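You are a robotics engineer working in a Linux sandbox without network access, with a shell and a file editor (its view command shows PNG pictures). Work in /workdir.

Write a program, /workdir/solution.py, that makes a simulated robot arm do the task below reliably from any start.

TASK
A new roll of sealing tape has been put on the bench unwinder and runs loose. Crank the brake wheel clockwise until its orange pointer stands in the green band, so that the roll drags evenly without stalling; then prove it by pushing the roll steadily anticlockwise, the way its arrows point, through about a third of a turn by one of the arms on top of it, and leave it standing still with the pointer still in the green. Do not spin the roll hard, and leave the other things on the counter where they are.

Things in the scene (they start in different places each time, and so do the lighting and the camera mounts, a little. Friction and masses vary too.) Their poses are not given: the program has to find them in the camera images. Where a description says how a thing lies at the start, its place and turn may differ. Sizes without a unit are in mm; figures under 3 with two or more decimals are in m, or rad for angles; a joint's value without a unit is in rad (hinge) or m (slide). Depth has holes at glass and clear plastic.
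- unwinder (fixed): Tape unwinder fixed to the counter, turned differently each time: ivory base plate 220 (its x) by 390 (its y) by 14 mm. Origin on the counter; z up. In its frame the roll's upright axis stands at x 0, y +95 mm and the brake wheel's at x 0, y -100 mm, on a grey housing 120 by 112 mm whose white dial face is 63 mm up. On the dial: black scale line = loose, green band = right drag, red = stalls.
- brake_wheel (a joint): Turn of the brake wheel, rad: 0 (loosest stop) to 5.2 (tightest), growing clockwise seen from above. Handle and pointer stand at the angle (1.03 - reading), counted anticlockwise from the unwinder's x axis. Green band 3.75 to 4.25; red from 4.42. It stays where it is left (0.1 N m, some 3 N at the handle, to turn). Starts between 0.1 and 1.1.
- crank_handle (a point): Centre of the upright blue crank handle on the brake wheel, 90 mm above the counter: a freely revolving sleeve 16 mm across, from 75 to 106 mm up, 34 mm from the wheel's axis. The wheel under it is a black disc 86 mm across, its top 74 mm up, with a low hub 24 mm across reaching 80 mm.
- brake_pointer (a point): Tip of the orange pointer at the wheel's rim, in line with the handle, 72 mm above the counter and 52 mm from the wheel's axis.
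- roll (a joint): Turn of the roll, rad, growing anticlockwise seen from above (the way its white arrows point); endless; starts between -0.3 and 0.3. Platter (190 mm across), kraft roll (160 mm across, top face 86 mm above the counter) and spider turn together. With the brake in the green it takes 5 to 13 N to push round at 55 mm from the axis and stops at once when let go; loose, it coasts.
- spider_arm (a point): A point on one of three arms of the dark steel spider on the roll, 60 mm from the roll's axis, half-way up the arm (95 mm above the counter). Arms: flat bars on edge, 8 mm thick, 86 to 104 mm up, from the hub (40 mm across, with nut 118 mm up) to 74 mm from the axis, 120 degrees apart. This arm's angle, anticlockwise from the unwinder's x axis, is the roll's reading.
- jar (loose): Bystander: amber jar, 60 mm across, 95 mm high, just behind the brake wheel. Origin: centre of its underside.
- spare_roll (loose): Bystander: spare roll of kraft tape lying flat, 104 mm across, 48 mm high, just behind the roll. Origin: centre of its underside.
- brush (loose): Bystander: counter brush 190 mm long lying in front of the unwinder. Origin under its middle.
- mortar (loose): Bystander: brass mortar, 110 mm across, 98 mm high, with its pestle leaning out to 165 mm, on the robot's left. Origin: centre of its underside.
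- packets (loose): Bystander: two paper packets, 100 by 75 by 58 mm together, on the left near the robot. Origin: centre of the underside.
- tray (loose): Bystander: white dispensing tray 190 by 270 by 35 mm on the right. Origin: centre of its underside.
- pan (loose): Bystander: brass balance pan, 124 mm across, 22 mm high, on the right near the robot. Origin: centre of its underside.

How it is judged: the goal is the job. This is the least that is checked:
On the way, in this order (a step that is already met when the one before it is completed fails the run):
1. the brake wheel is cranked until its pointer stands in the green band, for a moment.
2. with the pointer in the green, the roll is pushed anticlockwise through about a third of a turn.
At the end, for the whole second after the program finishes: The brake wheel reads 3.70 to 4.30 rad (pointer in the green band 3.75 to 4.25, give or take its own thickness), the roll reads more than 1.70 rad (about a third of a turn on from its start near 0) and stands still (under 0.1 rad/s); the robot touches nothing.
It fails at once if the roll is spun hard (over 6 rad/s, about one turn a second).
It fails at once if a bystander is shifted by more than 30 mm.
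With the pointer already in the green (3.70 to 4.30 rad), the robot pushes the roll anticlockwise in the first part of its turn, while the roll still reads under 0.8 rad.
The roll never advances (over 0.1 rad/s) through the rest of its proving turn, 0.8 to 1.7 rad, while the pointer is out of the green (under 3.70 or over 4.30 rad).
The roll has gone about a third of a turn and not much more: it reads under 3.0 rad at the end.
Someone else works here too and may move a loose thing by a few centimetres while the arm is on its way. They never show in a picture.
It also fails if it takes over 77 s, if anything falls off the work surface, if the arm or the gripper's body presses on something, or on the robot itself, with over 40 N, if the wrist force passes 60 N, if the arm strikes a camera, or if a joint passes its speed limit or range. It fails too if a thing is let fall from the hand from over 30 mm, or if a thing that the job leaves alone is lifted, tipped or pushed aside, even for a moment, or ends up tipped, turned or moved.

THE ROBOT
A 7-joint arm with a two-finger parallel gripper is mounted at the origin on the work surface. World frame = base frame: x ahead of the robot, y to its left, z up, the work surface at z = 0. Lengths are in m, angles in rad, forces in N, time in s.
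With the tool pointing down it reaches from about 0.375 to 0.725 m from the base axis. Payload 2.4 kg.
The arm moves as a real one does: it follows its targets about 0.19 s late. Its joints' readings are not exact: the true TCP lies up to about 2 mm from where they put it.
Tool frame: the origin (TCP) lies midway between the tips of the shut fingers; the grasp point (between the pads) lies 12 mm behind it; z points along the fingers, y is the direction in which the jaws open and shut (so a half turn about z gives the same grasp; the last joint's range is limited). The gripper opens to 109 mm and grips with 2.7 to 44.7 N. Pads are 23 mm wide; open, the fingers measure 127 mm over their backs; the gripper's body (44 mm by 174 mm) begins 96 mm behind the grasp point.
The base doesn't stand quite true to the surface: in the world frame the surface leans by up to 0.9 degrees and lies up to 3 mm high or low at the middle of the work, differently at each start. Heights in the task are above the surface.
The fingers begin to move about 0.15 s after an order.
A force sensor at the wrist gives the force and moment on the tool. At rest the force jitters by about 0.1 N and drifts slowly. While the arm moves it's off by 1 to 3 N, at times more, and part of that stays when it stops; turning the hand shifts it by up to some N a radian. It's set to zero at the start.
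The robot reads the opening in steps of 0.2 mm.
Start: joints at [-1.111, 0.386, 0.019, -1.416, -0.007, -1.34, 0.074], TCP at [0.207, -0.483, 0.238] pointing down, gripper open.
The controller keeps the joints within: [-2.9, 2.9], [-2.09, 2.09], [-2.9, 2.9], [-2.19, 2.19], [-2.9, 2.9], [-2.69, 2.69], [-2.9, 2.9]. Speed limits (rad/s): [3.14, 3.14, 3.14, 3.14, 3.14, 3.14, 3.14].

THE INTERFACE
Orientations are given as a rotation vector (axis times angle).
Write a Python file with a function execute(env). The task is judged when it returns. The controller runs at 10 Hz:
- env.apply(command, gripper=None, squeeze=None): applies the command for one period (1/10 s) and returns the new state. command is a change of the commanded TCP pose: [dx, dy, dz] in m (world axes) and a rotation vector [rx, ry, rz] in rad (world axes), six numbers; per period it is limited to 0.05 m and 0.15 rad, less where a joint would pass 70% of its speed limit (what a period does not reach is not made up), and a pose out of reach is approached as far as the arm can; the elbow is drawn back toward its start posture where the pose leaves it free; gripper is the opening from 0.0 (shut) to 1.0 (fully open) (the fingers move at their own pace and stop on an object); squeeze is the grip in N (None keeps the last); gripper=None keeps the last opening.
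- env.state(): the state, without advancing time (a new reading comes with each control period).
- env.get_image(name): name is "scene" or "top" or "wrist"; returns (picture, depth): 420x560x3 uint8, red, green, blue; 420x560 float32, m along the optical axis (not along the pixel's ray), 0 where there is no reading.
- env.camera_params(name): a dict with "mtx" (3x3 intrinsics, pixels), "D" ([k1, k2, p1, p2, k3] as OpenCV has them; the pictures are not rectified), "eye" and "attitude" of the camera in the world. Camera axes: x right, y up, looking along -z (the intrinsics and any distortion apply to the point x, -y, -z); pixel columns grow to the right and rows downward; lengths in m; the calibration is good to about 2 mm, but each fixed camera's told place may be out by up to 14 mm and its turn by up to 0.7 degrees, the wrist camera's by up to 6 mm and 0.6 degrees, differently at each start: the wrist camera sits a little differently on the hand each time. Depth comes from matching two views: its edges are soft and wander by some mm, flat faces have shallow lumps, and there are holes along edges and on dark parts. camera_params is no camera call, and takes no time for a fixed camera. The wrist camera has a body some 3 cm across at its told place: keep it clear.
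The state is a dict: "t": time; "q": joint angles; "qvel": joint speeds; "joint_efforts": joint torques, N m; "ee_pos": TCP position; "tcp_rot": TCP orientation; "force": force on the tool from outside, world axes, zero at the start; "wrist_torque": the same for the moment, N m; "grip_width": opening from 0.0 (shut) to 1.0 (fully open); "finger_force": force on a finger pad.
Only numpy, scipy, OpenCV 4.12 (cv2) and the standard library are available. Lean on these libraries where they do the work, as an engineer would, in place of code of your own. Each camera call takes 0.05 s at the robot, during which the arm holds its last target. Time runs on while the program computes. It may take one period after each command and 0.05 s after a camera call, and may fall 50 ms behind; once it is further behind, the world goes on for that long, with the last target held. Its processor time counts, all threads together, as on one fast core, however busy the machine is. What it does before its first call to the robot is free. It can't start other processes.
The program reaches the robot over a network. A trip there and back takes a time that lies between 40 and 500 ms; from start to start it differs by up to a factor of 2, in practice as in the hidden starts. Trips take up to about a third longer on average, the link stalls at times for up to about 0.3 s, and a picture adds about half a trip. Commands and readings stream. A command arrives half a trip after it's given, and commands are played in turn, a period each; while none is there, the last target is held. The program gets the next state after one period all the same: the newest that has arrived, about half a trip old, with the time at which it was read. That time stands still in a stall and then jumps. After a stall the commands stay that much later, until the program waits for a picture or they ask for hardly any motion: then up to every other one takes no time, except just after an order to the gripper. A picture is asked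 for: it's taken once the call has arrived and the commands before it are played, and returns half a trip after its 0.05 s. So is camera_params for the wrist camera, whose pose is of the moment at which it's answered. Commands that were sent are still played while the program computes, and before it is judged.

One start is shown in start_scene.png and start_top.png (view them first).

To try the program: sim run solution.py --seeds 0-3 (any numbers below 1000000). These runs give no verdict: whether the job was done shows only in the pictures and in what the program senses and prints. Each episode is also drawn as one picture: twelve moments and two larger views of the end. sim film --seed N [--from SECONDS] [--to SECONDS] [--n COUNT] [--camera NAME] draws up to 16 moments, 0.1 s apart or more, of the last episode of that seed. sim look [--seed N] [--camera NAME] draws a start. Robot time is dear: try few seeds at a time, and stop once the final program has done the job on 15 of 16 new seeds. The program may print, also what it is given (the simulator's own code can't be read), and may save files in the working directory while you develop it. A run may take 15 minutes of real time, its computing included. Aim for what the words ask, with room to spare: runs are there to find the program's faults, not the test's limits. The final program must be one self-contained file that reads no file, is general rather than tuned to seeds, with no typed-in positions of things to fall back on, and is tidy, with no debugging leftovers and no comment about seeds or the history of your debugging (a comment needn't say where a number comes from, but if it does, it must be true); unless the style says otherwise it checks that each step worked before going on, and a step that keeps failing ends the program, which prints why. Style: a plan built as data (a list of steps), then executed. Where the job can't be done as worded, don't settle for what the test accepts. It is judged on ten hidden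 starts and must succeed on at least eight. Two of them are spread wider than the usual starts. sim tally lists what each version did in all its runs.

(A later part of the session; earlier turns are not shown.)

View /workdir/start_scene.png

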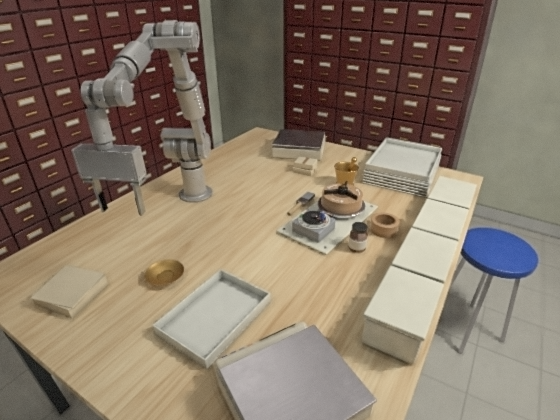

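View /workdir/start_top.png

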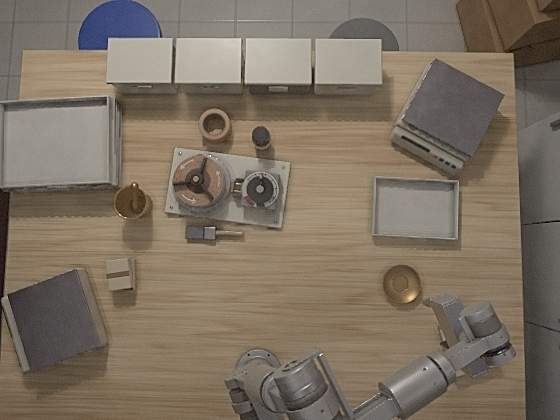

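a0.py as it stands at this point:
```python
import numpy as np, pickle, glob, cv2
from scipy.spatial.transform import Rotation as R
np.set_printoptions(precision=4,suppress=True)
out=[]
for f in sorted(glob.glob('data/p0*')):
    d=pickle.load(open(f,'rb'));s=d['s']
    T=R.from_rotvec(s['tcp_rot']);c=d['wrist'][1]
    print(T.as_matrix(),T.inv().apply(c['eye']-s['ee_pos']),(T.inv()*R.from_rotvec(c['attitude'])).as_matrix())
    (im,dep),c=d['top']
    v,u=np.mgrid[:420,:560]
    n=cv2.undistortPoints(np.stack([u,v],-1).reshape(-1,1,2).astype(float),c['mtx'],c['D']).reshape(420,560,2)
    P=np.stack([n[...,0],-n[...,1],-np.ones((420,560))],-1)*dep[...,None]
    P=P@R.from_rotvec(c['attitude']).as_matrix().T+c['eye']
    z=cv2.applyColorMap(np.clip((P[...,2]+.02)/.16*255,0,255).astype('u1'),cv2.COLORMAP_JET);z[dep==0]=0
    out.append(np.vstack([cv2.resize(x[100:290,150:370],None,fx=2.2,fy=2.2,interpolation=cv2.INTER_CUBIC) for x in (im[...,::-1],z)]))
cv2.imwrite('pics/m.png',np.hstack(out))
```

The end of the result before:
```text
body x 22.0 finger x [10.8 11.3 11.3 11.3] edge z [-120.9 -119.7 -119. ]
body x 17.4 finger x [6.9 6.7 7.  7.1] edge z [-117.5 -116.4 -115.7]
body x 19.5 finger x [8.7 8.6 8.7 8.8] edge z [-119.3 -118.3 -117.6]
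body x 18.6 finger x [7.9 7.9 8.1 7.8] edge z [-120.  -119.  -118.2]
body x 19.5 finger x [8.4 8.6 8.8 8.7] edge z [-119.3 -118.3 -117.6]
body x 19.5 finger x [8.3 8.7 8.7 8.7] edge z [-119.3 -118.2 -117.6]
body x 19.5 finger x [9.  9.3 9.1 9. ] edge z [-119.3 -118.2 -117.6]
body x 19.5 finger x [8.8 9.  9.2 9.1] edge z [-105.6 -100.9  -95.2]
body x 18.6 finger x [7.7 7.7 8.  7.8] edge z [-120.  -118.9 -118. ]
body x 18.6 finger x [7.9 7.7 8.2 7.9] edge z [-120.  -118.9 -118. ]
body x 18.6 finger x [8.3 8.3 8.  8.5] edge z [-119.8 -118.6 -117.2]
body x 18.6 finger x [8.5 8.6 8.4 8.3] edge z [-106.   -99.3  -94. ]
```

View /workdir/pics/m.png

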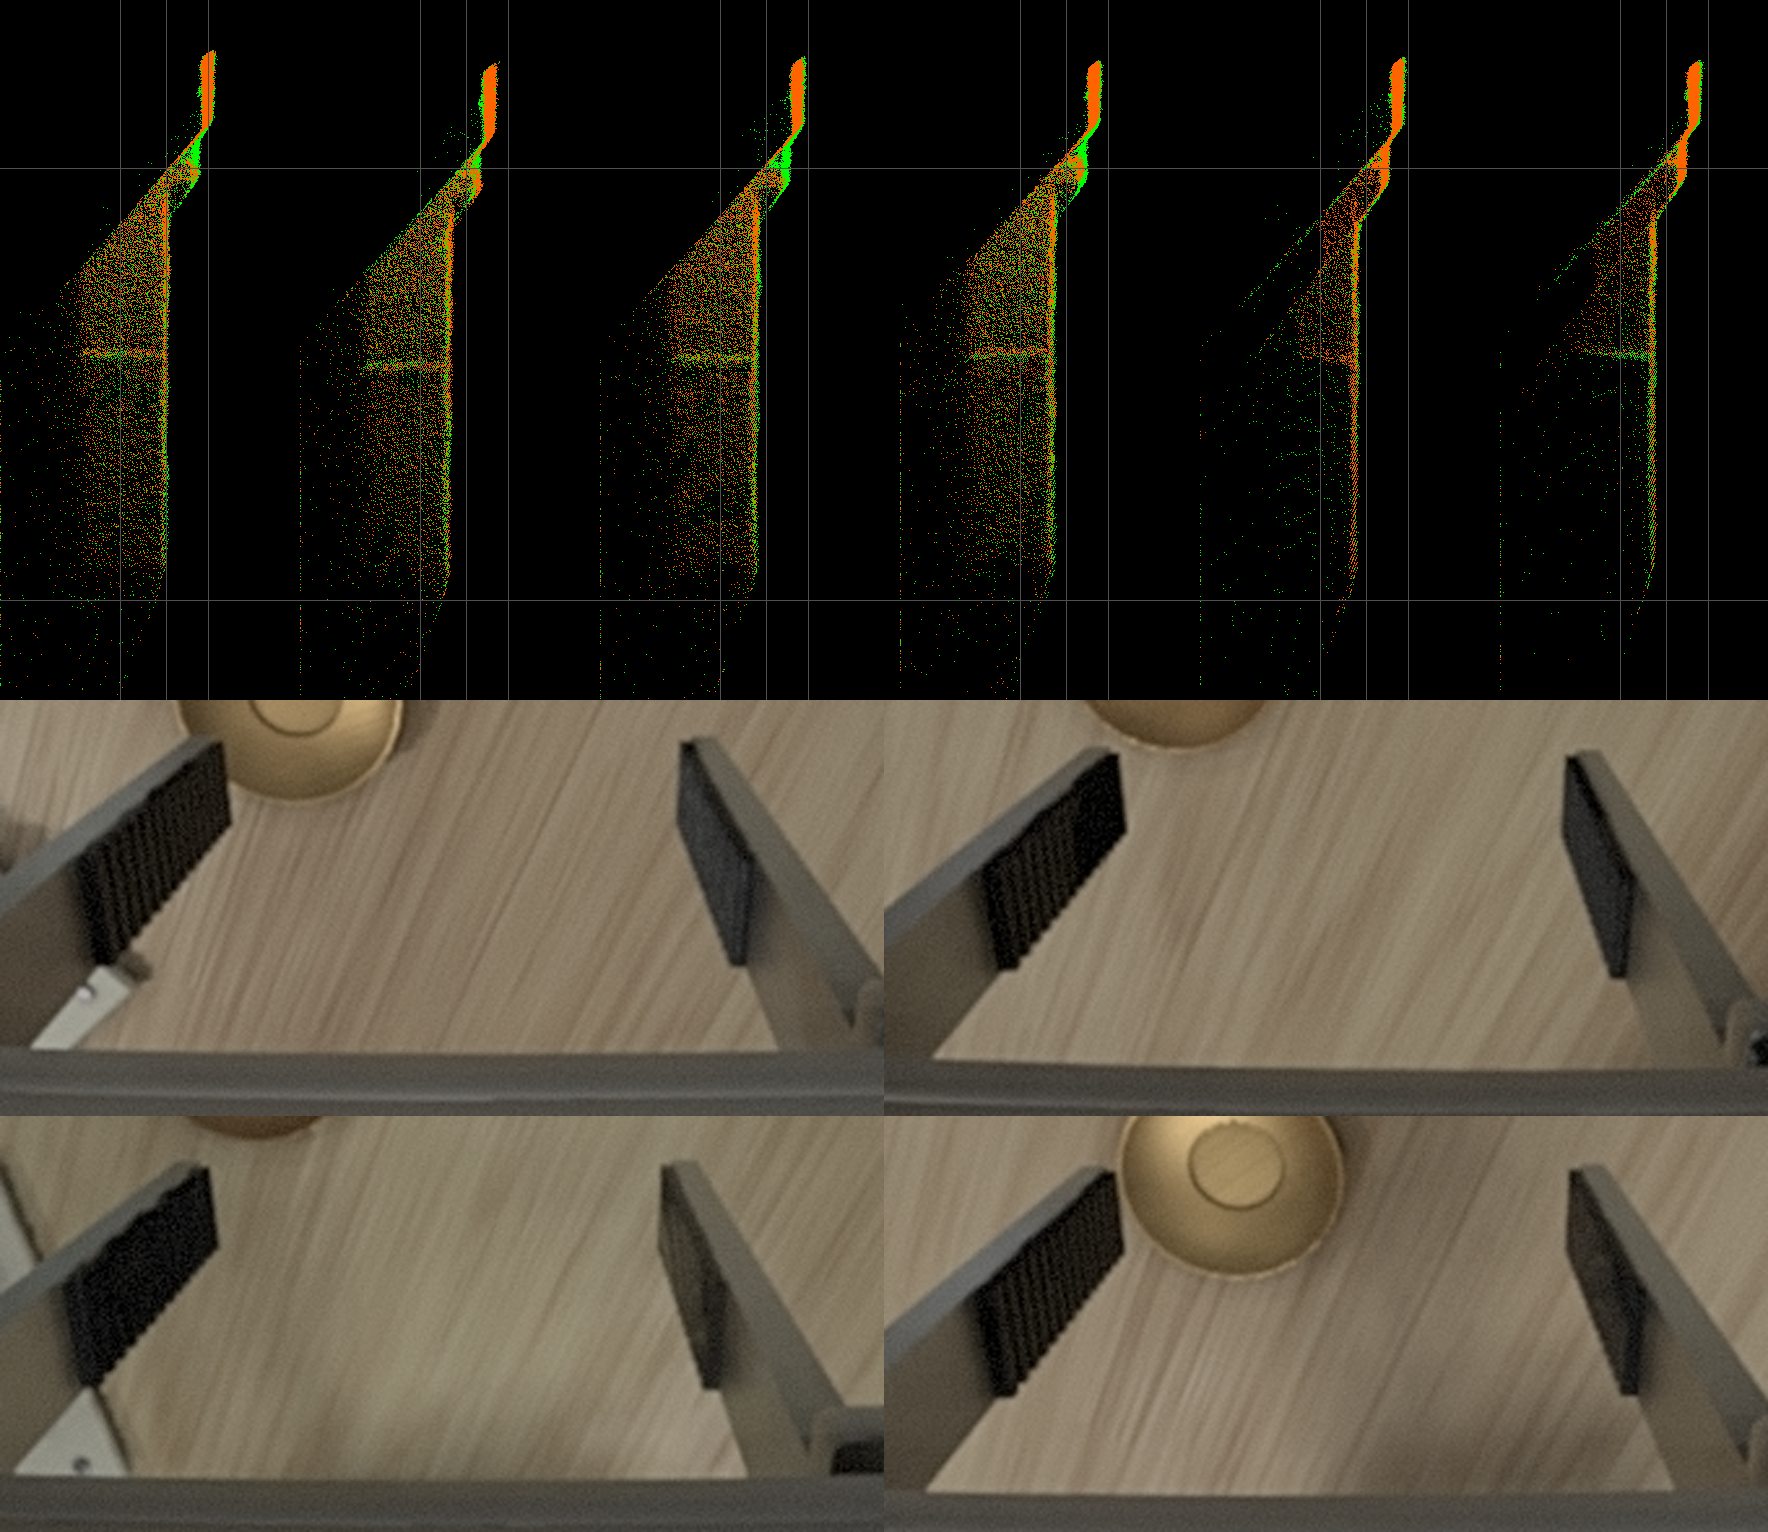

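```bash
cd /workdir; cat > solution.py <<'E'
"""Set the tape unwinder's brake into the green band, then prove it by pushing the roll.

The top camera finds the unwinder roughly; the wrist camera, corrected against the
hand that it sees, measures it before and after each piece of work. PLAN, at the end,
lists the steps. Each step builds a list of moves, which is executed and then checked.
Units are m, rad, N and s.
"""
from collections import namedtuple

import cv2
import numpy as np
from scipy.ndimage import gaussian_filter1d, map_coordinates
from scipy.optimize import least_squares
from scipy.spatial.transform import Rotation

# The unwinder, in its own frame; heights are above the counter.
PLATE_HALF, PLATE_TOP = (0.110, 0.195), 0.014
HOUSING_HALF, DIAL_TOP = (0.060, 0.056), 0.063
WHEEL_Y, WHEEL_RADIUS, WHEEL_TOP = -0.100, 0.043, 0.074
CRANK_RADIUS, HANDLE_WIDTH, HANDLE_TOP = 0.034, 0.016, 0.106
POINTER_ZERO, POINTER_TOP = 1.03, 0.072
GREEN_MIDDLE = 4.0
ROLL_Y, ROLL_RADIUS, ROLL_TOP = 0.095, 0.080, 0.086
SPIDER_THICKNESS, SPIDER_TOP, SPIDER_PITCH = 0.008, 0.104, 2 * np.pi / 3

# The robot; places on the hand are in the tool frame.
PERIOD = 0.1
REACH = (0.375, 0.725)
FULL_OPENING, FINGER_THICKNESS, FINGER_FACE_X = 0.109, 0.009, 0.0115
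BODY_EDGE_Z = -0.115  # lower edge of the gripper's body as the wrist camera sees it

# How the job is done.
SURVEY_HEIGHT, CLEAR_HEIGHT, GRIP_HEIGHT, PUSH_HEIGHT = 0.190, 0.140, 0.086, 0.092
HANDLE_OPENING, HANDLE_SQUEEZE, SHUT_SQUEEZE = 0.046, 14.0, 30.0
CRANK_RATE, BRAKE_TOLERANCE = 0.7, 0.14
PUSH_RATE, PUSH_RADIUS, PUSH_RUN_UP = 0.4, 0.056, 0.22
# A little over one spider pitch, so that a turned roll looks unlike an unturned one.
PROOF_TURN, PROOF_TOLERANCE = 2.25, 0.2
TRAVEL_SPEED, NEAR_SPEED, TURN_RATE = 0.25, 0.05, 1.0
BUMP_FORCE, WORK_FORCE = 18.0, 30.0
TIME_LIMIT = 77.0


class Fault(Exception):
    """A move, a measurement or a check that did not work."""


def require(condition, complaint):
    if not condition:
        raise Fault(complaint)


# ---------------------------------------------------------------- geometry

def unit(angle):
    return np.stack([np.cos(angle), np.sin(angle)], axis=-1)


def wrap(angle, period=2 * np.pi):
    return (angle + period / 2) % period - period / 2


def bearing(vector):
    return np.arctan2(vector[..., 1], vector[..., 0])


def pointing_down(yaw):
    return Rotation.from_euler("xz", [np.pi, yaw])


def above(counter, xy, height):
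    """World points over xy at a height above the counter plane z = ax + by + c."""
    z = xy @ counter[:2] + counter[2] + height
    return np.concatenate([xy, np.asarray(z)[..., None]], axis=-1)


def heights(counter, points):
    return points[:, 2] - points[:, :2] @ counter[:2] - counter[2]


# ---------------------------------------------------------------- perception

Survey = namedtuple("Survey", "counter yaw wheel_axis roll_axis brake spider")


class View:
    """A picture with its depth readings as world points."""

    def __init__(self, images, camera):
        self.rgb, depth = images
        self.mtx, self.distortion = np.array(camera["mtx"]), np.array(camera["D"])
        self.eye = np.array(camera["eye"])
        self.axes = Rotation.from_rotvec(camera["attitude"]).as_matrix() * [1, -1, -1]
        rows, columns = np.nonzero(depth > 0)
        require(len(rows) > depth.size / 4, "the camera gave too little depth")
        pixels = np.c_[columns, rows].astype(float)[:, None]
        rays = cv2.undistortPoints(pixels, self.mtx, self.distortion)[:, 0]
        rays = np.c_[rays, np.ones(len(rays))]
        self.points = (rays * depth[rows, columns, None]) @ self.axes.T + self.eye

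    def shift(self, offset):
        self.eye = self.eye + offset
        self.points = self.points + offset

    def colours(self, places):
        """The red, green and blue values seen at an array of world points."""
        local = (places.reshape(-1, 3) - self.eye) @ self.axes
        pixels = cv2.projectPoints(local, np.zeros(3), np.zeros(3), self.mtx, self.distortion)[0]
        where = pixels[:, 0, ::-1].T
        return [map_coordinates(self.rgb[..., k], where, float, order=1).reshape(places.shape[:-1])
                for k in range(3)]


def fit_counter(points):
    """The dominant plane near z = 0."""
    points = points[np.abs(points[:, 2]) < 0.04][::5]
    require(len(points) > 500, "the counter is not in view")
    counts, levels = np.histogram(points[:, 2], 40)
    plane = np.array([0.0, 0.0, levels[counts.argmax()]])
    for tolerance in (0.010, 0.007, 0.005, 0.004):
        near = points[np.abs(heights(plane, points)) < tolerance]
        plane = np.linalg.lstsq(np.c_[near[:, :2], np.ones(len(near))], near[:, 2], rcond=None)[0]
    return plane


def height_map(points, counter, corner, shape, cell):
    """The greatest height in each cell of a grid on the counter; NaN where nothing is seen."""
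    index = np.round((points[:, :2] - corner) / cell).astype(int)
    inside = ((index >= 0) & (index < shape)).all(axis=1)
    grid = np.full(shape, np.nan, np.float32)
    np.fmax.at(grid, tuple(index[inside].T), heights(counter, points[inside]).astype(np.float32))
    return grid


def find_unwinder(view):
    """Rough place and yaw, from matching the unwinder's relief over the arm's workspace."""
    cell, half, corner = 0.007, 33, np.array([0.0, -0.75])
    relief = height_map(view.points, fit_counter(view.points), corner, (150, 215), cell)
    relief = np.clip(np.nan_to_num(relief), 0, 0.15)
    offsets = np.moveaxis(np.mgrid[-half:half + 1, -half:half + 1], 0, -1) * cell
    matches = []
    for yaw in np.radians(np.arange(-180, 180, 5)):
        x, y = offsets @ unit(yaw), offsets @ unit(yaw + np.pi / 2)
        plate = ((np.abs(x) < PLATE_HALF[0]) & (np.abs(y) < PLATE_HALF[1])).astype(np.float32)
        model = plate * PLATE_TOP
        model[np.hypot(x, y - ROLL_Y) < ROLL_RADIUS + cell / 2] = ROLL_TOP
        model[(np.abs(x) < HOUSING_HALF[0]) & (np.abs(y - WHEEL_Y) < HOUSING_HALF[1])] = DIAL_TOP
        model[np.hypot(x, y - WHEEL_Y) < WHEEL_RADIUS] = WHEEL_TOP
        cost, _, at, _ = cv2.minMaxLoc(cv2.matchTemplate(relief, model, cv2.TM_SQDIFF, mask=plate))
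        matches.append((np.sqrt(cost / plate.sum()), yaw, at[::-1]))
    misfit, yaw, at = min(matches)
    require(misfit < 0.025, "nothing on the counter looks like the unwinder")
    return corner + (np.array(at) + half) * cell, yaw


def find_mount_error(view, position, rotation):
    """How far from its true place the wrist camera sees the open hand, in the tool frame."""
    points = rotation.inv().apply(view.points - position)
    eye = rotation.inv().apply(view.eye - position)
    x, y, z = points.T
    fingers = [points[(np.abs(z + 0.035) < 0.02) & (np.abs(x) < 0.025)
                      & (np.abs(y - side * FULL_OPENING / 2) < 0.025)] for side in (1, -1)]
    body = points[(z < BODY_EDGE_Z) & (np.abs(y) < 0.03)]
    require(min(map(len, fingers + [body])) > 100, "the wrist camera does not see the hand")
    face_x = np.mean([np.percentile(finger[:, 0], 90) for finger in fingers])
    middle_y = np.mean([np.median(finger[finger[:, 0] > face_x - 0.002, 1]) for finger in fingers])

    # Where the rays between the fingers cross the body's face, the share that it stops
    # tells how far down it reaches.
    points = points[x < eye[0] - 0.02]
    scale = (np.median(body[:, 0]) - eye[0]) / (points[:, 0] - eye[0])
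    crossing = eye + (points - eye) * scale[:, None]
    strip = (np.abs(crossing[:, 1] - middle_y) < 0.02) & (np.abs(crossing[:, 2] - BODY_EDGE_Z) < 0.015)
    edge_z = np.quantile(crossing[strip, 2], np.mean(points[strip, 2] < 0))
    error = np.array([face_x - FINGER_FACE_X, middle_y, edge_z - BODY_EDGE_Z])
    require(np.abs(error).max() < 0.011, "the hand is not where the wrist camera should see it")
    return error


def find_disc(view, counter, guess, radius, level):
    """Centre of the disc near the guess that rises above the level."""
    cell, half, search = 0.0015, 95, 30
    corner = guess - half * cell
    relief = height_map(view.points, counter, corner, (2 * half + 1,) * 2, cell)
    raised = np.nan_to_num(np.sign(relief - level))
    span = np.arange(search - half, half - search + 1) * cell
    inward = radius - np.hypot(*np.meshgrid(span, span))
    rim = (np.clip(inward / cell, -1, 1) * (np.abs(inward) < 0.012)).astype(np.float32)
    _, score, _, at = cv2.minMaxLoc(cv2.matchTemplate(raised, rim, cv2.TM_CCORR))
    require(score > 0.3 * np.abs(rim).sum(), "the roll or the brake wheel is not in view")
    return guess + (np.array(at[::-1]) - search) * cell


def polar_colours(view, counter, axis, angles, radii, height):
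    """Colours on a level polar grid, indexed by angle and then radius."""
    return view.colours(above(counter, axis + unit(angles)[:, None] * radii[:, None], height))


def refine_wheel_axis(view, counter, axis):
    """Centre of the circle where the black wheel meets the white dial."""
    angles = np.linspace(-np.pi, np.pi, 120, endpoint=False)
    radii = WHEEL_RADIUS + np.linspace(-0.005, 0.005, 51)
    brightness = np.log1p(sum(polar_colours(view, counter, axis, angles, radii, WHEEL_TOP)))
    edge = radii[gaussian_filter1d(brightness, 3, axis=1, order=1).argmax(axis=1)]
    rim = axis + unit(angles) * edge[:, None]
    fit = least_squares(lambda circle: np.linalg.norm(rim - circle[:2], axis=1) - circle[2],
                        [*axis, WHEEL_RADIUS], loss="cauchy", f_scale=0.0004)
    require(np.mean(np.abs(fit.fun) < 0.001) > 0.5, "the brake wheel's rim is not clear")
    return fit.x[:2]


def bearings_at(view, counter, axis, radii, height):
    """Bearings from an axis of the points in a ring that lie at about the given height."""
    offsets = view.points[np.abs(heights(counter, view.points) - height) < 0.007, :2] - axis
    distance = np.linalg.norm(offsets, axis=1)
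    return bearing(offsets[(distance > radii[0]) & (distance < radii[1])])


def find_pointer(view, counter, axis):
    """Bearing of the orange pointer, or of the handle in line with it if the tip is hidden."""
    found = bearings_at(view, counter, axis, (0.020, 0.048), HANDLE_TOP)
    require(len(found) > 30, "the crank handle is not in view")
    handle = np.angle(np.exp(1j * found).mean())
    angles = handle + np.linspace(-0.2, 0.2, 81)
    red, green, blue = polar_colours(view, counter, axis, angles,
                                     np.linspace(0.045, 0.050, 6), POINTER_TOP)
    orange = ((red > 1.25 * green) & (green - blue > 0.15 * (red - blue))).mean(axis=1)
    return np.average(angles, weights=orange) if orange.mean() > 0.2 else handle


def find_spider(view, counter, axis):
    """Bearing of one of the spider's three arms."""
    found = bearings_at(view, counter, axis, (0.030, 0.070), SPIDER_TOP)
    require(len(found) > 100, "the spider is not in view")
    phase = np.exp(3j * found).mean()
    require(abs(phase) > 0.7, "the spider's arms are not clear")
    rough = np.angle(phase) / 3
    arms = [wrap(found - rough - k * SPIDER_PITCH) for k in range(3)]
    arms = [arm[np.abs(arm) < 0.3] for arm in arms]
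    return rough + np.mean([np.median(arm) for arm in arms if len(arm) > 20])


def survey_unwinder(view, centre, yaw):
    """Both axes and both readings; the roll's is known only to within a spider pitch."""
    counter = fit_counter(view.points)
    along = unit(yaw + np.pi / 2)
    roll_axis = find_disc(view, counter, centre + ROLL_Y * along, ROLL_RADIUS, ROLL_TOP - 0.02)
    wheel_axis = find_disc(view, counter, centre + WHEEL_Y * along, WHEEL_RADIUS,
                           (DIAL_TOP + WHEEL_TOP) / 2)
    wheel_axis = refine_wheel_axis(view, counter, wheel_axis)
    between = roll_axis - wheel_axis
    require(abs(np.linalg.norm(between) - (ROLL_Y - WHEEL_Y)) < 0.008,
            "the roll and the brake wheel are not the right distance apart")
    yaw = wrap(bearing(between) - np.pi / 2)
    # The reading wraps in the part of the dial that the wheel cannot reach.
    brake = (yaw + POINTER_ZERO - find_pointer(view, counter, wheel_axis) + 0.5) % (2 * np.pi) - 0.5
    spider = wrap(find_spider(view, counter, roll_axis) - yaw, SPIDER_PITCH)
    return Survey(counter, yaw, wheel_axis, roll_axis, brake, spider)


# ---------------------------------------------------------------- motion

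def progress(cruise_time, ramp_periods=5):
    """Shares of a path, one for each period: a steady speed between two gentle ramps."""
    speed = np.convolve(np.ones(int(cruise_time / PERIOD) + 1), np.ones(ramp_periods))
    return np.cumsum(speed) / speed.sum()


class Arm:
    """Force-guarded moves of the TCP with the tool pointing down."""

    def __init__(self, env):
        self.env = env
        self.state = env.state()
        self.position, self.rotation = self.measured_pose()

    def measured_pose(self):
        return np.array(self.state["ee_pos"]), Rotation.from_rotvec(self.state["tcp_rot"])

    def command(self, position, rotation):
        turn = (rotation * self.rotation.inv()).as_rotvec()
        self.state = self.env.apply(np.r_[position - self.position, turn])
        self.position, self.rotation = position, rotation

    def wait_until(self, done, complaint):
        """Hold still until done(previous state) is true for two new readings in a row."""
        streak = 0
        for _ in range(40):
            previous = self.state
            self.state = self.env.apply(np.zeros(6))
            if self.state["t"] > previous["t"]:
                streak = streak + 1 if done(previous) else 0
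            if streak == 2:
                return
        raise Fault(complaint)

    def at_rest_on_target(self, previous):
        position, rotation = self.measured_pose()
        return (np.linalg.norm(position - previous["ee_pos"]) < 0.0005
                and np.linalg.norm(position - self.position) < 0.008
                and (rotation * self.rotation.inv()).magnitude() < 0.03)

    def follow(self, poses, force_limit):
        """Play the poses and come to rest; give way if the tool meets too much force."""
        tare = np.array(self.state["force"])
        for pose in poses:
            self.command(*pose)
            force = np.linalg.norm(self.state["force"] - tare)
            if force > force_limit:
                self.give_way()
                raise Fault(f"the tool met a force of {force:.0f} N")
        self.wait_until(self.at_rest_on_target, "the arm did not reach its target")

    def straight_path(self, position, rotation, speed):
        shift = position - self.position
        turn = (rotation * self.rotation.inv()).as_rotvec()
        duration = max(np.linalg.norm(shift) / speed, np.linalg.norm(turn) / TURN_RATE)
        return [(self.position + share * shift, Rotation.from_rotvec(share * turn) * self.rotation)
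                for share in progress(duration)]

    def give_way(self):
        """Draw the target back to where the tool was last read."""
        for pose in self.straight_path(*self.measured_pose(), TRAVEL_SPEED):
            self.command(*pose)

    def set_jaws(self, opening, squeeze, expected):
        def stopped_as_expected(previous):
            width = self.state["grip_width"]
            return (abs(width - previous["grip_width"]) < 0.005
                    and abs(width * FULL_OPENING - expected) < 0.004)

        self.state = self.env.apply(np.zeros(6), opening / FULL_OPENING, squeeze)
        self.wait_until(stopped_as_expected, f"the jaws did not stop at {expected * 1000:.0f} mm")


class Job:
    """The arm and what is known of the unwinder so far."""

    def __init__(self, env):
        self.env, self.arm = env, Arm(env)
        self.centre = self.yaw = None      # rough pose of the unwinder
        self.mount_error = None
        self.survey = None
        self.roll = self.roll_goal = None  # readings that count whole spider pitches too
        self.pushed_to = None              # the roll's reading if it followed the last push
        self.drag = 0.0                    # force against the last arc, late in its course
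        position, rotation = self.arm.measured_pose()
        self.camera_place = rotation.inv().apply(env.camera_params("wrist")["eye"] - position)

    def view(self, camera):
        return View(self.env.get_image(camera), self.env.camera_params(camera))
E
cat > a3.py <<'E'
from solution import *
import pickle,glob,time
np.set_printoptions(precision=1,suppress=True,linewidth=200)
for f in sorted(glob.glob('data/p0*')):
    d=pickle.load(open(f,'rb'));s=d['s'];t=time.process_time();c,y=find_unwinder(View(*d['top']))
    print(c*1e3,y,time.process_time()-t,find_mount_error(View(*d['wrist']),s['ee_pos'],Rotation.from_rotvec(s['tcp_rot']))*1e3)
for f in sorted(glob.glob('data/p1*')):
    shots,log,c,yaw=pickle.load(open(f,'rb'))
    for i,(im,d,cp,s) in enumerate(shots[1:5]):
        t=time.process_time();v=View((im,d),cp);T=Rotation.from_rotvec(s['tcp_rot'])
        if i<2:e=find_mount_error(v,s['ee_pos'],T);print('err',e*1e3)
        v.shift(-T.apply(e))
        if i==0:S=survey_unwinder(v,c,yaw);print(S.yaw,S.brake,S.spider,S.roll_axis*1e3,np.linalg.norm(S.roll_axis-S.wheel_axis),time.process_time()-t)
        pl=fit_counter(v.points);a=find_disc(v,pl,S.wheel_axis+.003,.043,.0685);b=refine_wheel_axis(v,pl,a)
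        print('  ',a*1e3,b*1e3,find_pointer(v,pl,b).round(3),np.angle(np.exp(1j*bearings_at(v,pl,b,(.02,.048),.106)).mean()).round(3))
E
python3 a3.py
```

```text
[497. -57.] -0.4363323129985824 0.53039631 [-0.1  0.4 -2.8]
[588.  41.] -0.3490658503988659 0.5794711019999998 [-4.4  1.2  0.1]
[518. -85.] -0.9599310885968813 0.59928158 [-2.7 -3.6 -1.7]
[574.  48.] -0.08726646259971647 0.603248926 [-3.4  2.2 -2.6]
err [-2.6 -4.  -1.7]
-0.9410626505776745 0.7929390257355009 0.2476336717359202 [602.8 -45.4] 0.1929214327953253 0.36495532200000014
   [ 445.3 -159. ] [ 446.8 -159. ] -0.704 -0.645
err [-2.6 -3.8 -1.6]
   [ 446.8 -160.5] [ 445.8 -159.7] -0.676 -0.676
   [ 445.3 -160.5] [ 445.4 -160.1] -0.674 -0.674
   [ 445.3 -160.5] [ 444.6 -161.2] -0.656 -0.656
err [-3.4  2.2 -2.6]
-0.1036582927244023 0.6912409368100787 -0.09875878934756055 [571.2 147.1] 0.193907843815994 0.33286090899999987
   [551.2 -47.3] [551.2 -45.8] 0.236 0.285
err [-3.3  1.9 -2.6]
   [551.2 -48.8] [551.6 -48.8] 0.264 0.244
   [551.2 -47.3] [551.1 -48. ] 0.262 0.255
   [549.7 -48.8] [549.8 -49.8] 0.262 0.244
```

```bash
cd /workdir; python3 - <<'E'
s=open('solution.py').read()
s=s.replace("radii, WHEEL_TOP)))","radii, WHEEL_MIDDLE)))")
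s=s.replace("WHEEL_Y, WHEEL_RADIUS, WHEEL_TOP = -0.100, 0.043, 0.074","WHEEL_Y, WHEEL_RADIUS, WHEEL_MIDDLE, WHEEL_TOP = -0.100, 0.043, 0.070, 0.074")
s+='''

# The moves that steps are made of; a move is written (function, arguments...).

def travel(job, position, yaw, speed):
    job.arm.follow(job.arm.straight_path(position, pointing_down(yaw), speed), BUMP_FORCE)


def rise(job):
    """Go straight up until the fingers are clear of the unwinder."""
    arm = job.arm
    clear = above(job.survey.counter, arm.position[:2], CLEAR_HEIGHT)
    arm.follow(arm.straight_path(clear, arm.rotation, 2 * NEAR_SPEED), WORK_FORCE)


def arc(job, pose_at, start, end, rate):
    """Follow pose_at(angle) steadily from one angle to another."""
    angles = start + (end - start) * progress(abs(end - start) / rate)
    job.arm.follow([pose_at(angle) for angle in angles], WORK_FORCE)


def jaws(job, opening, squeeze, expected):
    job.arm.set_jaws(opening, squeeze, expected)


def look_from_top(job):
    job.centre, job.yaw = find_unwinder(job.view("top"))


def look_from_wrist(job):
    arm = job.arm
    view = job.view("wrist")
    # The camera's pose comes from the joint readings, so moves are counted from those too.
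    arm.state = job.env.state()
    arm.position, arm.rotation = arm.measured_pose()
    if job.mount_error is None:
        job.mount_error = find_mount_error(view, arm.position, arm.rotation)
    view.shift(-arm.rotation.apply(job.mount_error))
    job.survey = survey_unwinder(view, job.centre, job.yaw)


# ---------------------------------------------------------------- steps

def hand_yaw(job):
    """Jaws along the unwinder, with the wrist camera on the side away from the robot."""
    outward = bearing(job.centre)
    return outward + wrap(job.yaw - outward, np.pi)


def survey_moves(job):
    yaw = hand_yaw(job)
    under_camera = job.centre - pointing_down(yaw).apply(job.camera_place)[:2]
    return [(travel, np.r_[under_camera, SURVEY_HEIGHT], yaw, TRAVEL_SPEED), (look_from_wrist,)]
'''
open('solution.py','w').write(s)
E
cat solution.py - > probe2.py <<'E'
def execute(env):
    job=Job(env);look_from_top(job)
    for m,*a in survey_moves(job):m(job,*a)
    S=job.survey;arm=job.arm;print(S,job.mount_error,arm.state['t'])
    jaws(job,0,30,0);y=hand_yaw(job)
    travel(job,above(S.counter,S.wheel_axis,.14),y,.25);travel(job,above(S.counter,S.wheel_axis,.086),y,.05)
    f0=arm.state['force'].copy();h=lambda p:round(heights(S.counter,p[None])[0]*1e3,2)
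    def pr():print(round(arm.state['t'],2),h(arm.position),h(arm.state['ee_pos']),(arm.state['force']-f0).round(1))
    for i in range(60):
        arm.command(arm.position-[0,0,.0002],arm.rotation)
        if i%4==0 or arm.state['force'][2]-f0[2]>.5:pr()
        if arm.state['force'][2]-f0[2]>2:break
    for i in range(8):arm.command(arm.position,arm.rotation);pr()
    rise(job)
E
sed -i 's/^for f in sorted(glob.glob(.data\/p0.*/for f in []:/' a3.py; python3 a3.py; sim run probe2.py --seeds 2-3
```

```text
err [-2.6 -4.  -1.7]
-0.9398492294488809 0.7665298560955562 0.2464202506071267 [602.8 -45.4] 0.19424494144898127 0.3258204840000001
   [ 445.9 -160. ] [ 445.9 -160. ] -0.676 -0.605
err [-2.6 -3.8 -1.6]
   [ 445.9 -160. ] [ 446.1 -160. ] -0.675 -0.675
   [ 445.9 -160. ] [ 445.6 -160.3] -0.672 -0.672
   [ 444.4 -161.5] [ 444.8 -161.6] -0.651 -0.651
err [-3.4  2.2 -2.6]
-0.1042694475463799 0.6629764743268742 -0.09814763452558295 [571.2 147.1] 0.1953271194900581 0.3644666120000002
   [550.9 -47.2] [550.9 -47.2] 0.263 0.321
err [-3.3  1.9 -2.6]
   [550.9 -48.7] [551.5 -48.7] 0.261 0.24
   [552.4 -47.2] [551. -48.] 0.26 0.253
   [549.4 -48.7] [549.7 -49.8] 0.261 0.244
seed 2: ran (18.27 s, 0.33 s of it while the program computed)
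  peaks (forces smoothed over 0.04 s; joint_speed as a share of its limit): {'wrist_N': 6.79, 'joint_speed': 0.14}
  printed:
    Survey(counter=array([8.54551066e-05, 9.85322380e-03, 3.32570173e-04]), yaw=np.float64(-0.3687351004730326), wheel_axis=array([ 0.53839979, -0.05512296]), roll_axis=array([0.60849191, 0.1262708 ]), brake=np.float64(0.6971804264234622), spider=np.float64(0.14521747010403785)) [-0.00442118  0.00145806  0.00011599] 4.7083
    10.4 85.8 85.98 [-0.2  0.  -0. ]
    10.8 85.0 85.56 [-0.1 -0.   0.2]
    11.2 84.2 84.88 [0.  0.1 0.3]
    11.61 83.4 84.21 [-0.2  0.1  0.1]
    12.0 82.6 83.31 [ 0.1 -0.   0.3]
    12.4 81.8 82.48 [0.1 0.  0.2]
    12.8 81.0 81.69 [0.1 0.2 0.1]
    13.2 80.2 80.88 [0.  0.  0.1]
    13.61 79.4 80.08 [-0.2 -0.2  0. ]
    14.0 78.6 79.3 [-0.1 -0.2  0.1]
    14.11 78.4 79.1 [0.2 0.1 0.6]
    14.21 78.2 79.07 [-0.1  0.   1.4]
    14.3 78.0 79.05 [0.1 0.2 2.5]
    14.4 78.0 79.03 [-0.   0.2  3.7]
    14.51 78.0 79.0 [-0.1  0.4  5.4]
    14.6 78.0 78.99 [-0.   0.4  6.3]
    14.71 78.0 78.97 [-0.1  0.6  6.6]
    14.8 78.0 78.97 [-0.2  0.4  6.6]
    14.91 78.0 78.98 [-0.2  0.5  6.8]
    15.0 78.0 78.99 [-0.1  0.6  6.8]
    15.1 78.0 78.98 [-0.3  0.6  6.9]
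seed 3: ran (16.81 s, 0.34 s of it while the program computed)
  peaks (forces smoothed over 0.04 s; joint_speed as a share of its limit): {'wrist_N': 8.81, 'joint_speed': 0.16}
  printed:
    Survey(counter=array([ 0.01391422,  0.01330483, -0.0102914 ]), yaw=np.float64(-0.4193413523893197), wheel_axis=array([ 0.4578592 , -0.13676661]), roll_axis=array([0.53714873, 0.04109924]), brake=np.float64(0.4554887230420974), spider=np.float64(-0.0859042288225399)) [-0.00015767  0.00062444 -0.00306527] 4.6333
    10.15 85.8 86.01 [ 0.1 -0.1 -0. ]
    10.55 85.0 85.73 [-0.1 -0.   0.1]
    10.94 84.2 85.12 [ 0.1 -0.2  0.1]
    11.35 83.4 84.44 [0.  0.1 0.1]
    11.75 82.6 83.5 [-0.1 -0.1 -0.2]
    12.15 81.8 82.69 [-0.  -0.1  0.1]
    12.55 81.0 81.9 [-0.2 -0.1  0.7]
    12.65 80.8 81.87 [-0.1  0.1  1.7]
    12.74 80.6 81.84 [-0.2  0.3  3. ]
    12.85 80.6 81.81 [-0.1  0.2  4.7]
    12.95 80.6 81.78 [-0.1  0.5  6.3]
    13.05 80.6 81.76 [-0.1  0.5  7.4]
    13.15 80.6 81.74 [-0.2  0.6  8.1]
    13.23 80.6 81.75 [-0.3  0.6  8.3]
    13.35 80.6 81.75 [-0.2  0.6  8.7]
    13.45 80.6 81.74 [-0.4  0.7  8.6]
    13.55 80.6 81.74 [-0.3  0.7  8.8]
seed 2 drawn, picture: /workdir/pics/film_8_2.png
seed 3 drawn, picture: /workdir/pics/film_8_3.png
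2 run
```

```bash
cd /workdir; python3 - <<'E'
s=open('solution.py').read()
s=s.replace("0.190, 0.140, 0.086, 0.092","0.190, 0.140, 0.087, 0.093")
s=s.replace('''        self.drag = 0.0                    # force against the last arc, late in its course
''','')
s+='''

def locate_moves(job):
    return [(look_from_top,)]


def crank_moves(job):
    """Hold the revolving handle and carry it round without turning the hand."""
    seen, yaw = job.survey, hand_yaw(job)

    def handle(reading, height):
        xy = seen.wheel_axis + CRANK_RADIUS * unit(seen.yaw + POINTER_ZERO - reading)
        return above(seen.counter, xy, height)

    def holding(reading):
        return handle(reading, GRIP_HEIGHT), pointing_down(yaw)

    return [
        (jaws, HANDLE_OPENING, HANDLE_SQUEEZE, HANDLE_OPENING),
        (travel, handle(seen.brake, CLEAR_HEIGHT), yaw, TRAVEL_SPEED),
        (travel, handle(seen.brake, GRIP_HEIGHT), yaw, NEAR_SPEED),
        (jaws, 0.0, HANDLE_SQUEEZE, HANDLE_WIDTH),
        (arc, holding, seen.brake, GREEN_MIDDLE, CRANK_RATE),
        (jaws, HANDLE_OPENING, HANDLE_SQUEEZE, HANDLE_OPENING),
        (rise,),
    ] + survey_moves(job)


def push_moves(job):
    seen = job.survey
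    job.roll=seen.spider;job.roll_goal=job.roll+PROOF_TURN
    start, end = job.roll - PUSH_RUN_UP, job.roll_goal

    def behind_arm(angle):
        return (seen.roll_axis + PUSH_RADIUS * unit(angle)
                - (SPIDER_THICKNESS / 2 + FINGER_THICKNESS) * unit(angle + np.pi / 2))

    def awkwardness(choice):
        zero, flip = choice
        reach = np.linalg.norm(behind_arm(zero + np.linspace(start, end, 20)), axis=1)
        twist = abs(wrap(zero + flip + (start + end) / 2 - bearing(seen.roll_axis)))
        return twist + min(1.0, 50 * np.abs(reach - np.clip(reach, *REACH)).max())

    zero, flip = min(((seen.yaw + k * SPIDER_PITCH, flip) for k in range(3) for flip in (0, np.pi)),
                     key=awkwardness)

    def place(reading, height):
        return above(seen.counter, behind_arm(zero + reading), height), zero + flip + reading

    def pushing(reading):
        position, yaw = place(reading, PUSH_HEIGHT)
        return position, pointing_down(yaw)

    return [
        (jaws, 0.0, SHUT_SQUEEZE, 0.0),
        (travel, *place(start, CLEAR_HEIGHT), TRAVEL_SPEED),
        (travel, *place(start, PUSH_HEIGHT), NEAR_SPEED),
        (arc, pushing, start, end, PUSH_RATE),
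        (arc, pushing, end, end - PUSH_RUN_UP, PUSH_RATE),
        (rise,),
    ] + survey_moves(job)


def execute(env):
    job=Job(env)
    for b in (locate_moves,survey_moves,crank_moves,push_moves):
        for m,*a in b(job):m(job,*a)
        print(job.survey,job.roll_goal)
'''
open('solution.py','w').write(s)
E
cat > wrap.py <<'E'


import pickle
_exec=execute
class _Env:
    def __init__(s,e):s.e=e;s.log=[];s.shots=[];s.im=None
    def state(s):return s.e.state()
    def apply(s,c,g=None,q=None):
        r=s.e.apply(c,g,q);s.log.append((np.array(c),g,r));return r
    def get_image(s,n):s.im=s.e.get_image(n);return s.im
    def camera_params(s,n):
        c=s.e.camera_params(n)
        if s.im is not None:s.shots.append((n,s.im,c,s.e.state()));s.im=None
        return c
def execute(env):
    e=_Env(env);tag='%.5f'%env.camera_params('top')['eye'][0];print('tag',tag)
    try:_exec(e)
    finally:pickle.dump((e.log,e.shots),open('data/r_%s.pkl'%tag,'wb'))
E
cat > show.py <<'E'
import pickle,sys,numpy as np,cv2
from scipy.spatial.transform import Rotation as R
rows=[]
for tag in sys.argv[1:]:
    log,shots=pickle.load(open(f'data/r_{tag}.pkl','rb'))
    t=np.array([l[2]['t'] for l in log]);F=np.array([l[2]['force'] for l in log]);Ft=R.from_rotvec([l[2]['tcp_rot'] for l in log]).inv().apply(F)
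    I=np.full((320,1680,3),255,'u1');sx=1660/t[-1]
    for f in range(-15,20,5):cv2.line(I,(0,160-f*8),(1680,160-f*8),(210,)*3);cv2.putText(I,str(f),(0,160-f*8),0,.4,0)
    for k in range(0,int(t[-1]),5):cv2.putText(I,str(k),(int(k*sx),315),0,.4,0)
    for y,c in zip([*Ft.T,[l[2]['ee_pos'][2]*100-25 for l in log],[l[2]['grip_width']*15 for l in log]],[(0,0,255),(0,160,0),(255,0,0),(0,0,0),(200,0,200)]):
        cv2.polylines(I,[np.c_[t*sx,160-np.array(y)*8].astype('i4')],0,c,1,cv2.LINE_AA)
    W=[s[1][0][:260,:,::-1] for s in shots if s[0]=='wrist'][-3:];W+=[W[0]*0]*(3-len(W))
    rows+=[I,np.hstack(W)]
cv2.imwrite('pics/m.png',np.vstack(rows))
E
cat solution.py wrap.py > dev.py; sim run dev.py --seeds 0-2 | tee out.txt; python3 show.py $(awk '/tag/{print $2}' out.txt)
```

View /workdir/pics/m.png

```text
seed 0: ran (42.07 s, 0.45 s of it while the program computed)
  peaks (forces smoothed over 0.04 s; joint_speed as a share of its limit): {'wrist_N': 9.88, 'joint_speed': 0.33}
  printed:
    tag 0.42082
    None None
    Survey(counter=array([-0.00284474,  0.02104004,  0.00374567]), yaw=np.float64(-0.09922196035148412), wheel_axis=array([ 0.55094882, -0.04604731]), roll_axis=array([0.5702798, 0.1481385]), brake=np.float64(0.6663000649647022), spider=np.float64(-0.10081334091556626)) None
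    Survey(counter=array([-0.00227914,  0.02008388,  0.00365424]), yaw=np.float64(-0.09954821280997361), wheel_axis=array([ 0.55091368, -0.04725855]), roll_axis=array([0.5702798, 0.1466385]), brake=np.float64(4.102417111142268), spider=np.float64(-0.09773594318189338)) None
    Survey(counter=array([-0.00210907,  0.01940692,  0.00340551]), yaw=np.float64(-0.09911207956979506), wheel_axis=array([ 0.55096622, -0.04758899]), roll_axis=array([0.5702798, 0.1466385]), brake=np.float64(4.105003008531752), spider=np.float64(0.05238101443113319)) 2.1522640568181064
seed 1: ran (41.22 s, 0.46 s of it while the program computed)
  peaks (forces smoothed over 0.04 s; joint_speed as a share of its limit): {'wrist_N': 8.09, 'joint_speed': 0.3}
  printed:
    tag 0.40939
    None None
    Survey(counter=array([-0.01171264,  0.00626518,  0.00565865]), yaw=np.float64(-0.9428519716201311), wheel_axis=array([ 0.44585756, -0.159823  ]), roll_axis=array([ 0.60331944, -0.04551024]), brake=np.float64(0.7666302997437355), spider=np.float64(0.25320457792420403)) None
    Survey(counter=array([-0.01165028,  0.00607315,  0.00562263]), yaw=np.float64(-0.9430137336198667), wheel_axis=array([ 0.44577313, -0.15984538]), roll_axis=array([ 0.60331944, -0.04551024]), brake=np.float64(4.0531728876444415), spider=np.float64(0.2516390819743839)) None
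    Survey(counter=array([-0.01176095,  0.0049527 ,  0.00568911]), yaw=np.float64(-0.9423008800627635), wheel_axis=array([ 0.44569244, -0.16007558]), roll_axis=array([ 0.60331944, -0.04551024]), brake=np.float64(4.053372343589944), spider=np.float64(0.42242820436454154)) 2.5016390819743837
seed 2: ran (42.6 s, 0.49 s of it while the program computed)
  peaks (forces smoothed over 0.04 s; joint_speed as a share of its limit): {'wrist_N': 11.9, 'joint_speed': 0.32}
  printed:
    tag 0.40676
    None None
    Survey(counter=array([0.00020548, 0.00983269, 0.00042168]), yaw=np.float64(-0.36843956530668187), wheel_axis=array([ 0.53839272, -0.05530085]), roll_axis=array([0.60849191, 0.1262708 ]), brake=np.float64(0.6959263095970389), spider=np.float64(0.14758723738667245)) None
    Survey(counter=array([0.00048004, 0.00937609, 0.00031167]), yaw=np.float64(-0.36739601010051537), wheel_axis=array([ 0.53855466, -0.05544556]), roll_axis=array([0.60849191, 0.1262708 ]), brake=np.float64(4.027427634319595), spider=np.float64(0.14230878254707524)) None
    Survey(counter=array([0.00091598, 0.00869419, 0.0001205 ]), yaw=np.float64(-0.3657916493116131), wheel_axis=array([ 0.53877749, -0.05573715]), roll_axis=array([0.60849191, 0.1262708 ]), brake=np.float64(4.029076900287642), spider=np.float64(0.3246145779516858)) 2.392308782547075
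seed 0 drawn, picture: /workdir/pics/film_11_0.png
seed 1 drawn, picture: /workdir/pics/film_11_1.png
seed 2 drawn, picture: /workdir/pics/film_11_2.png
3 run
```

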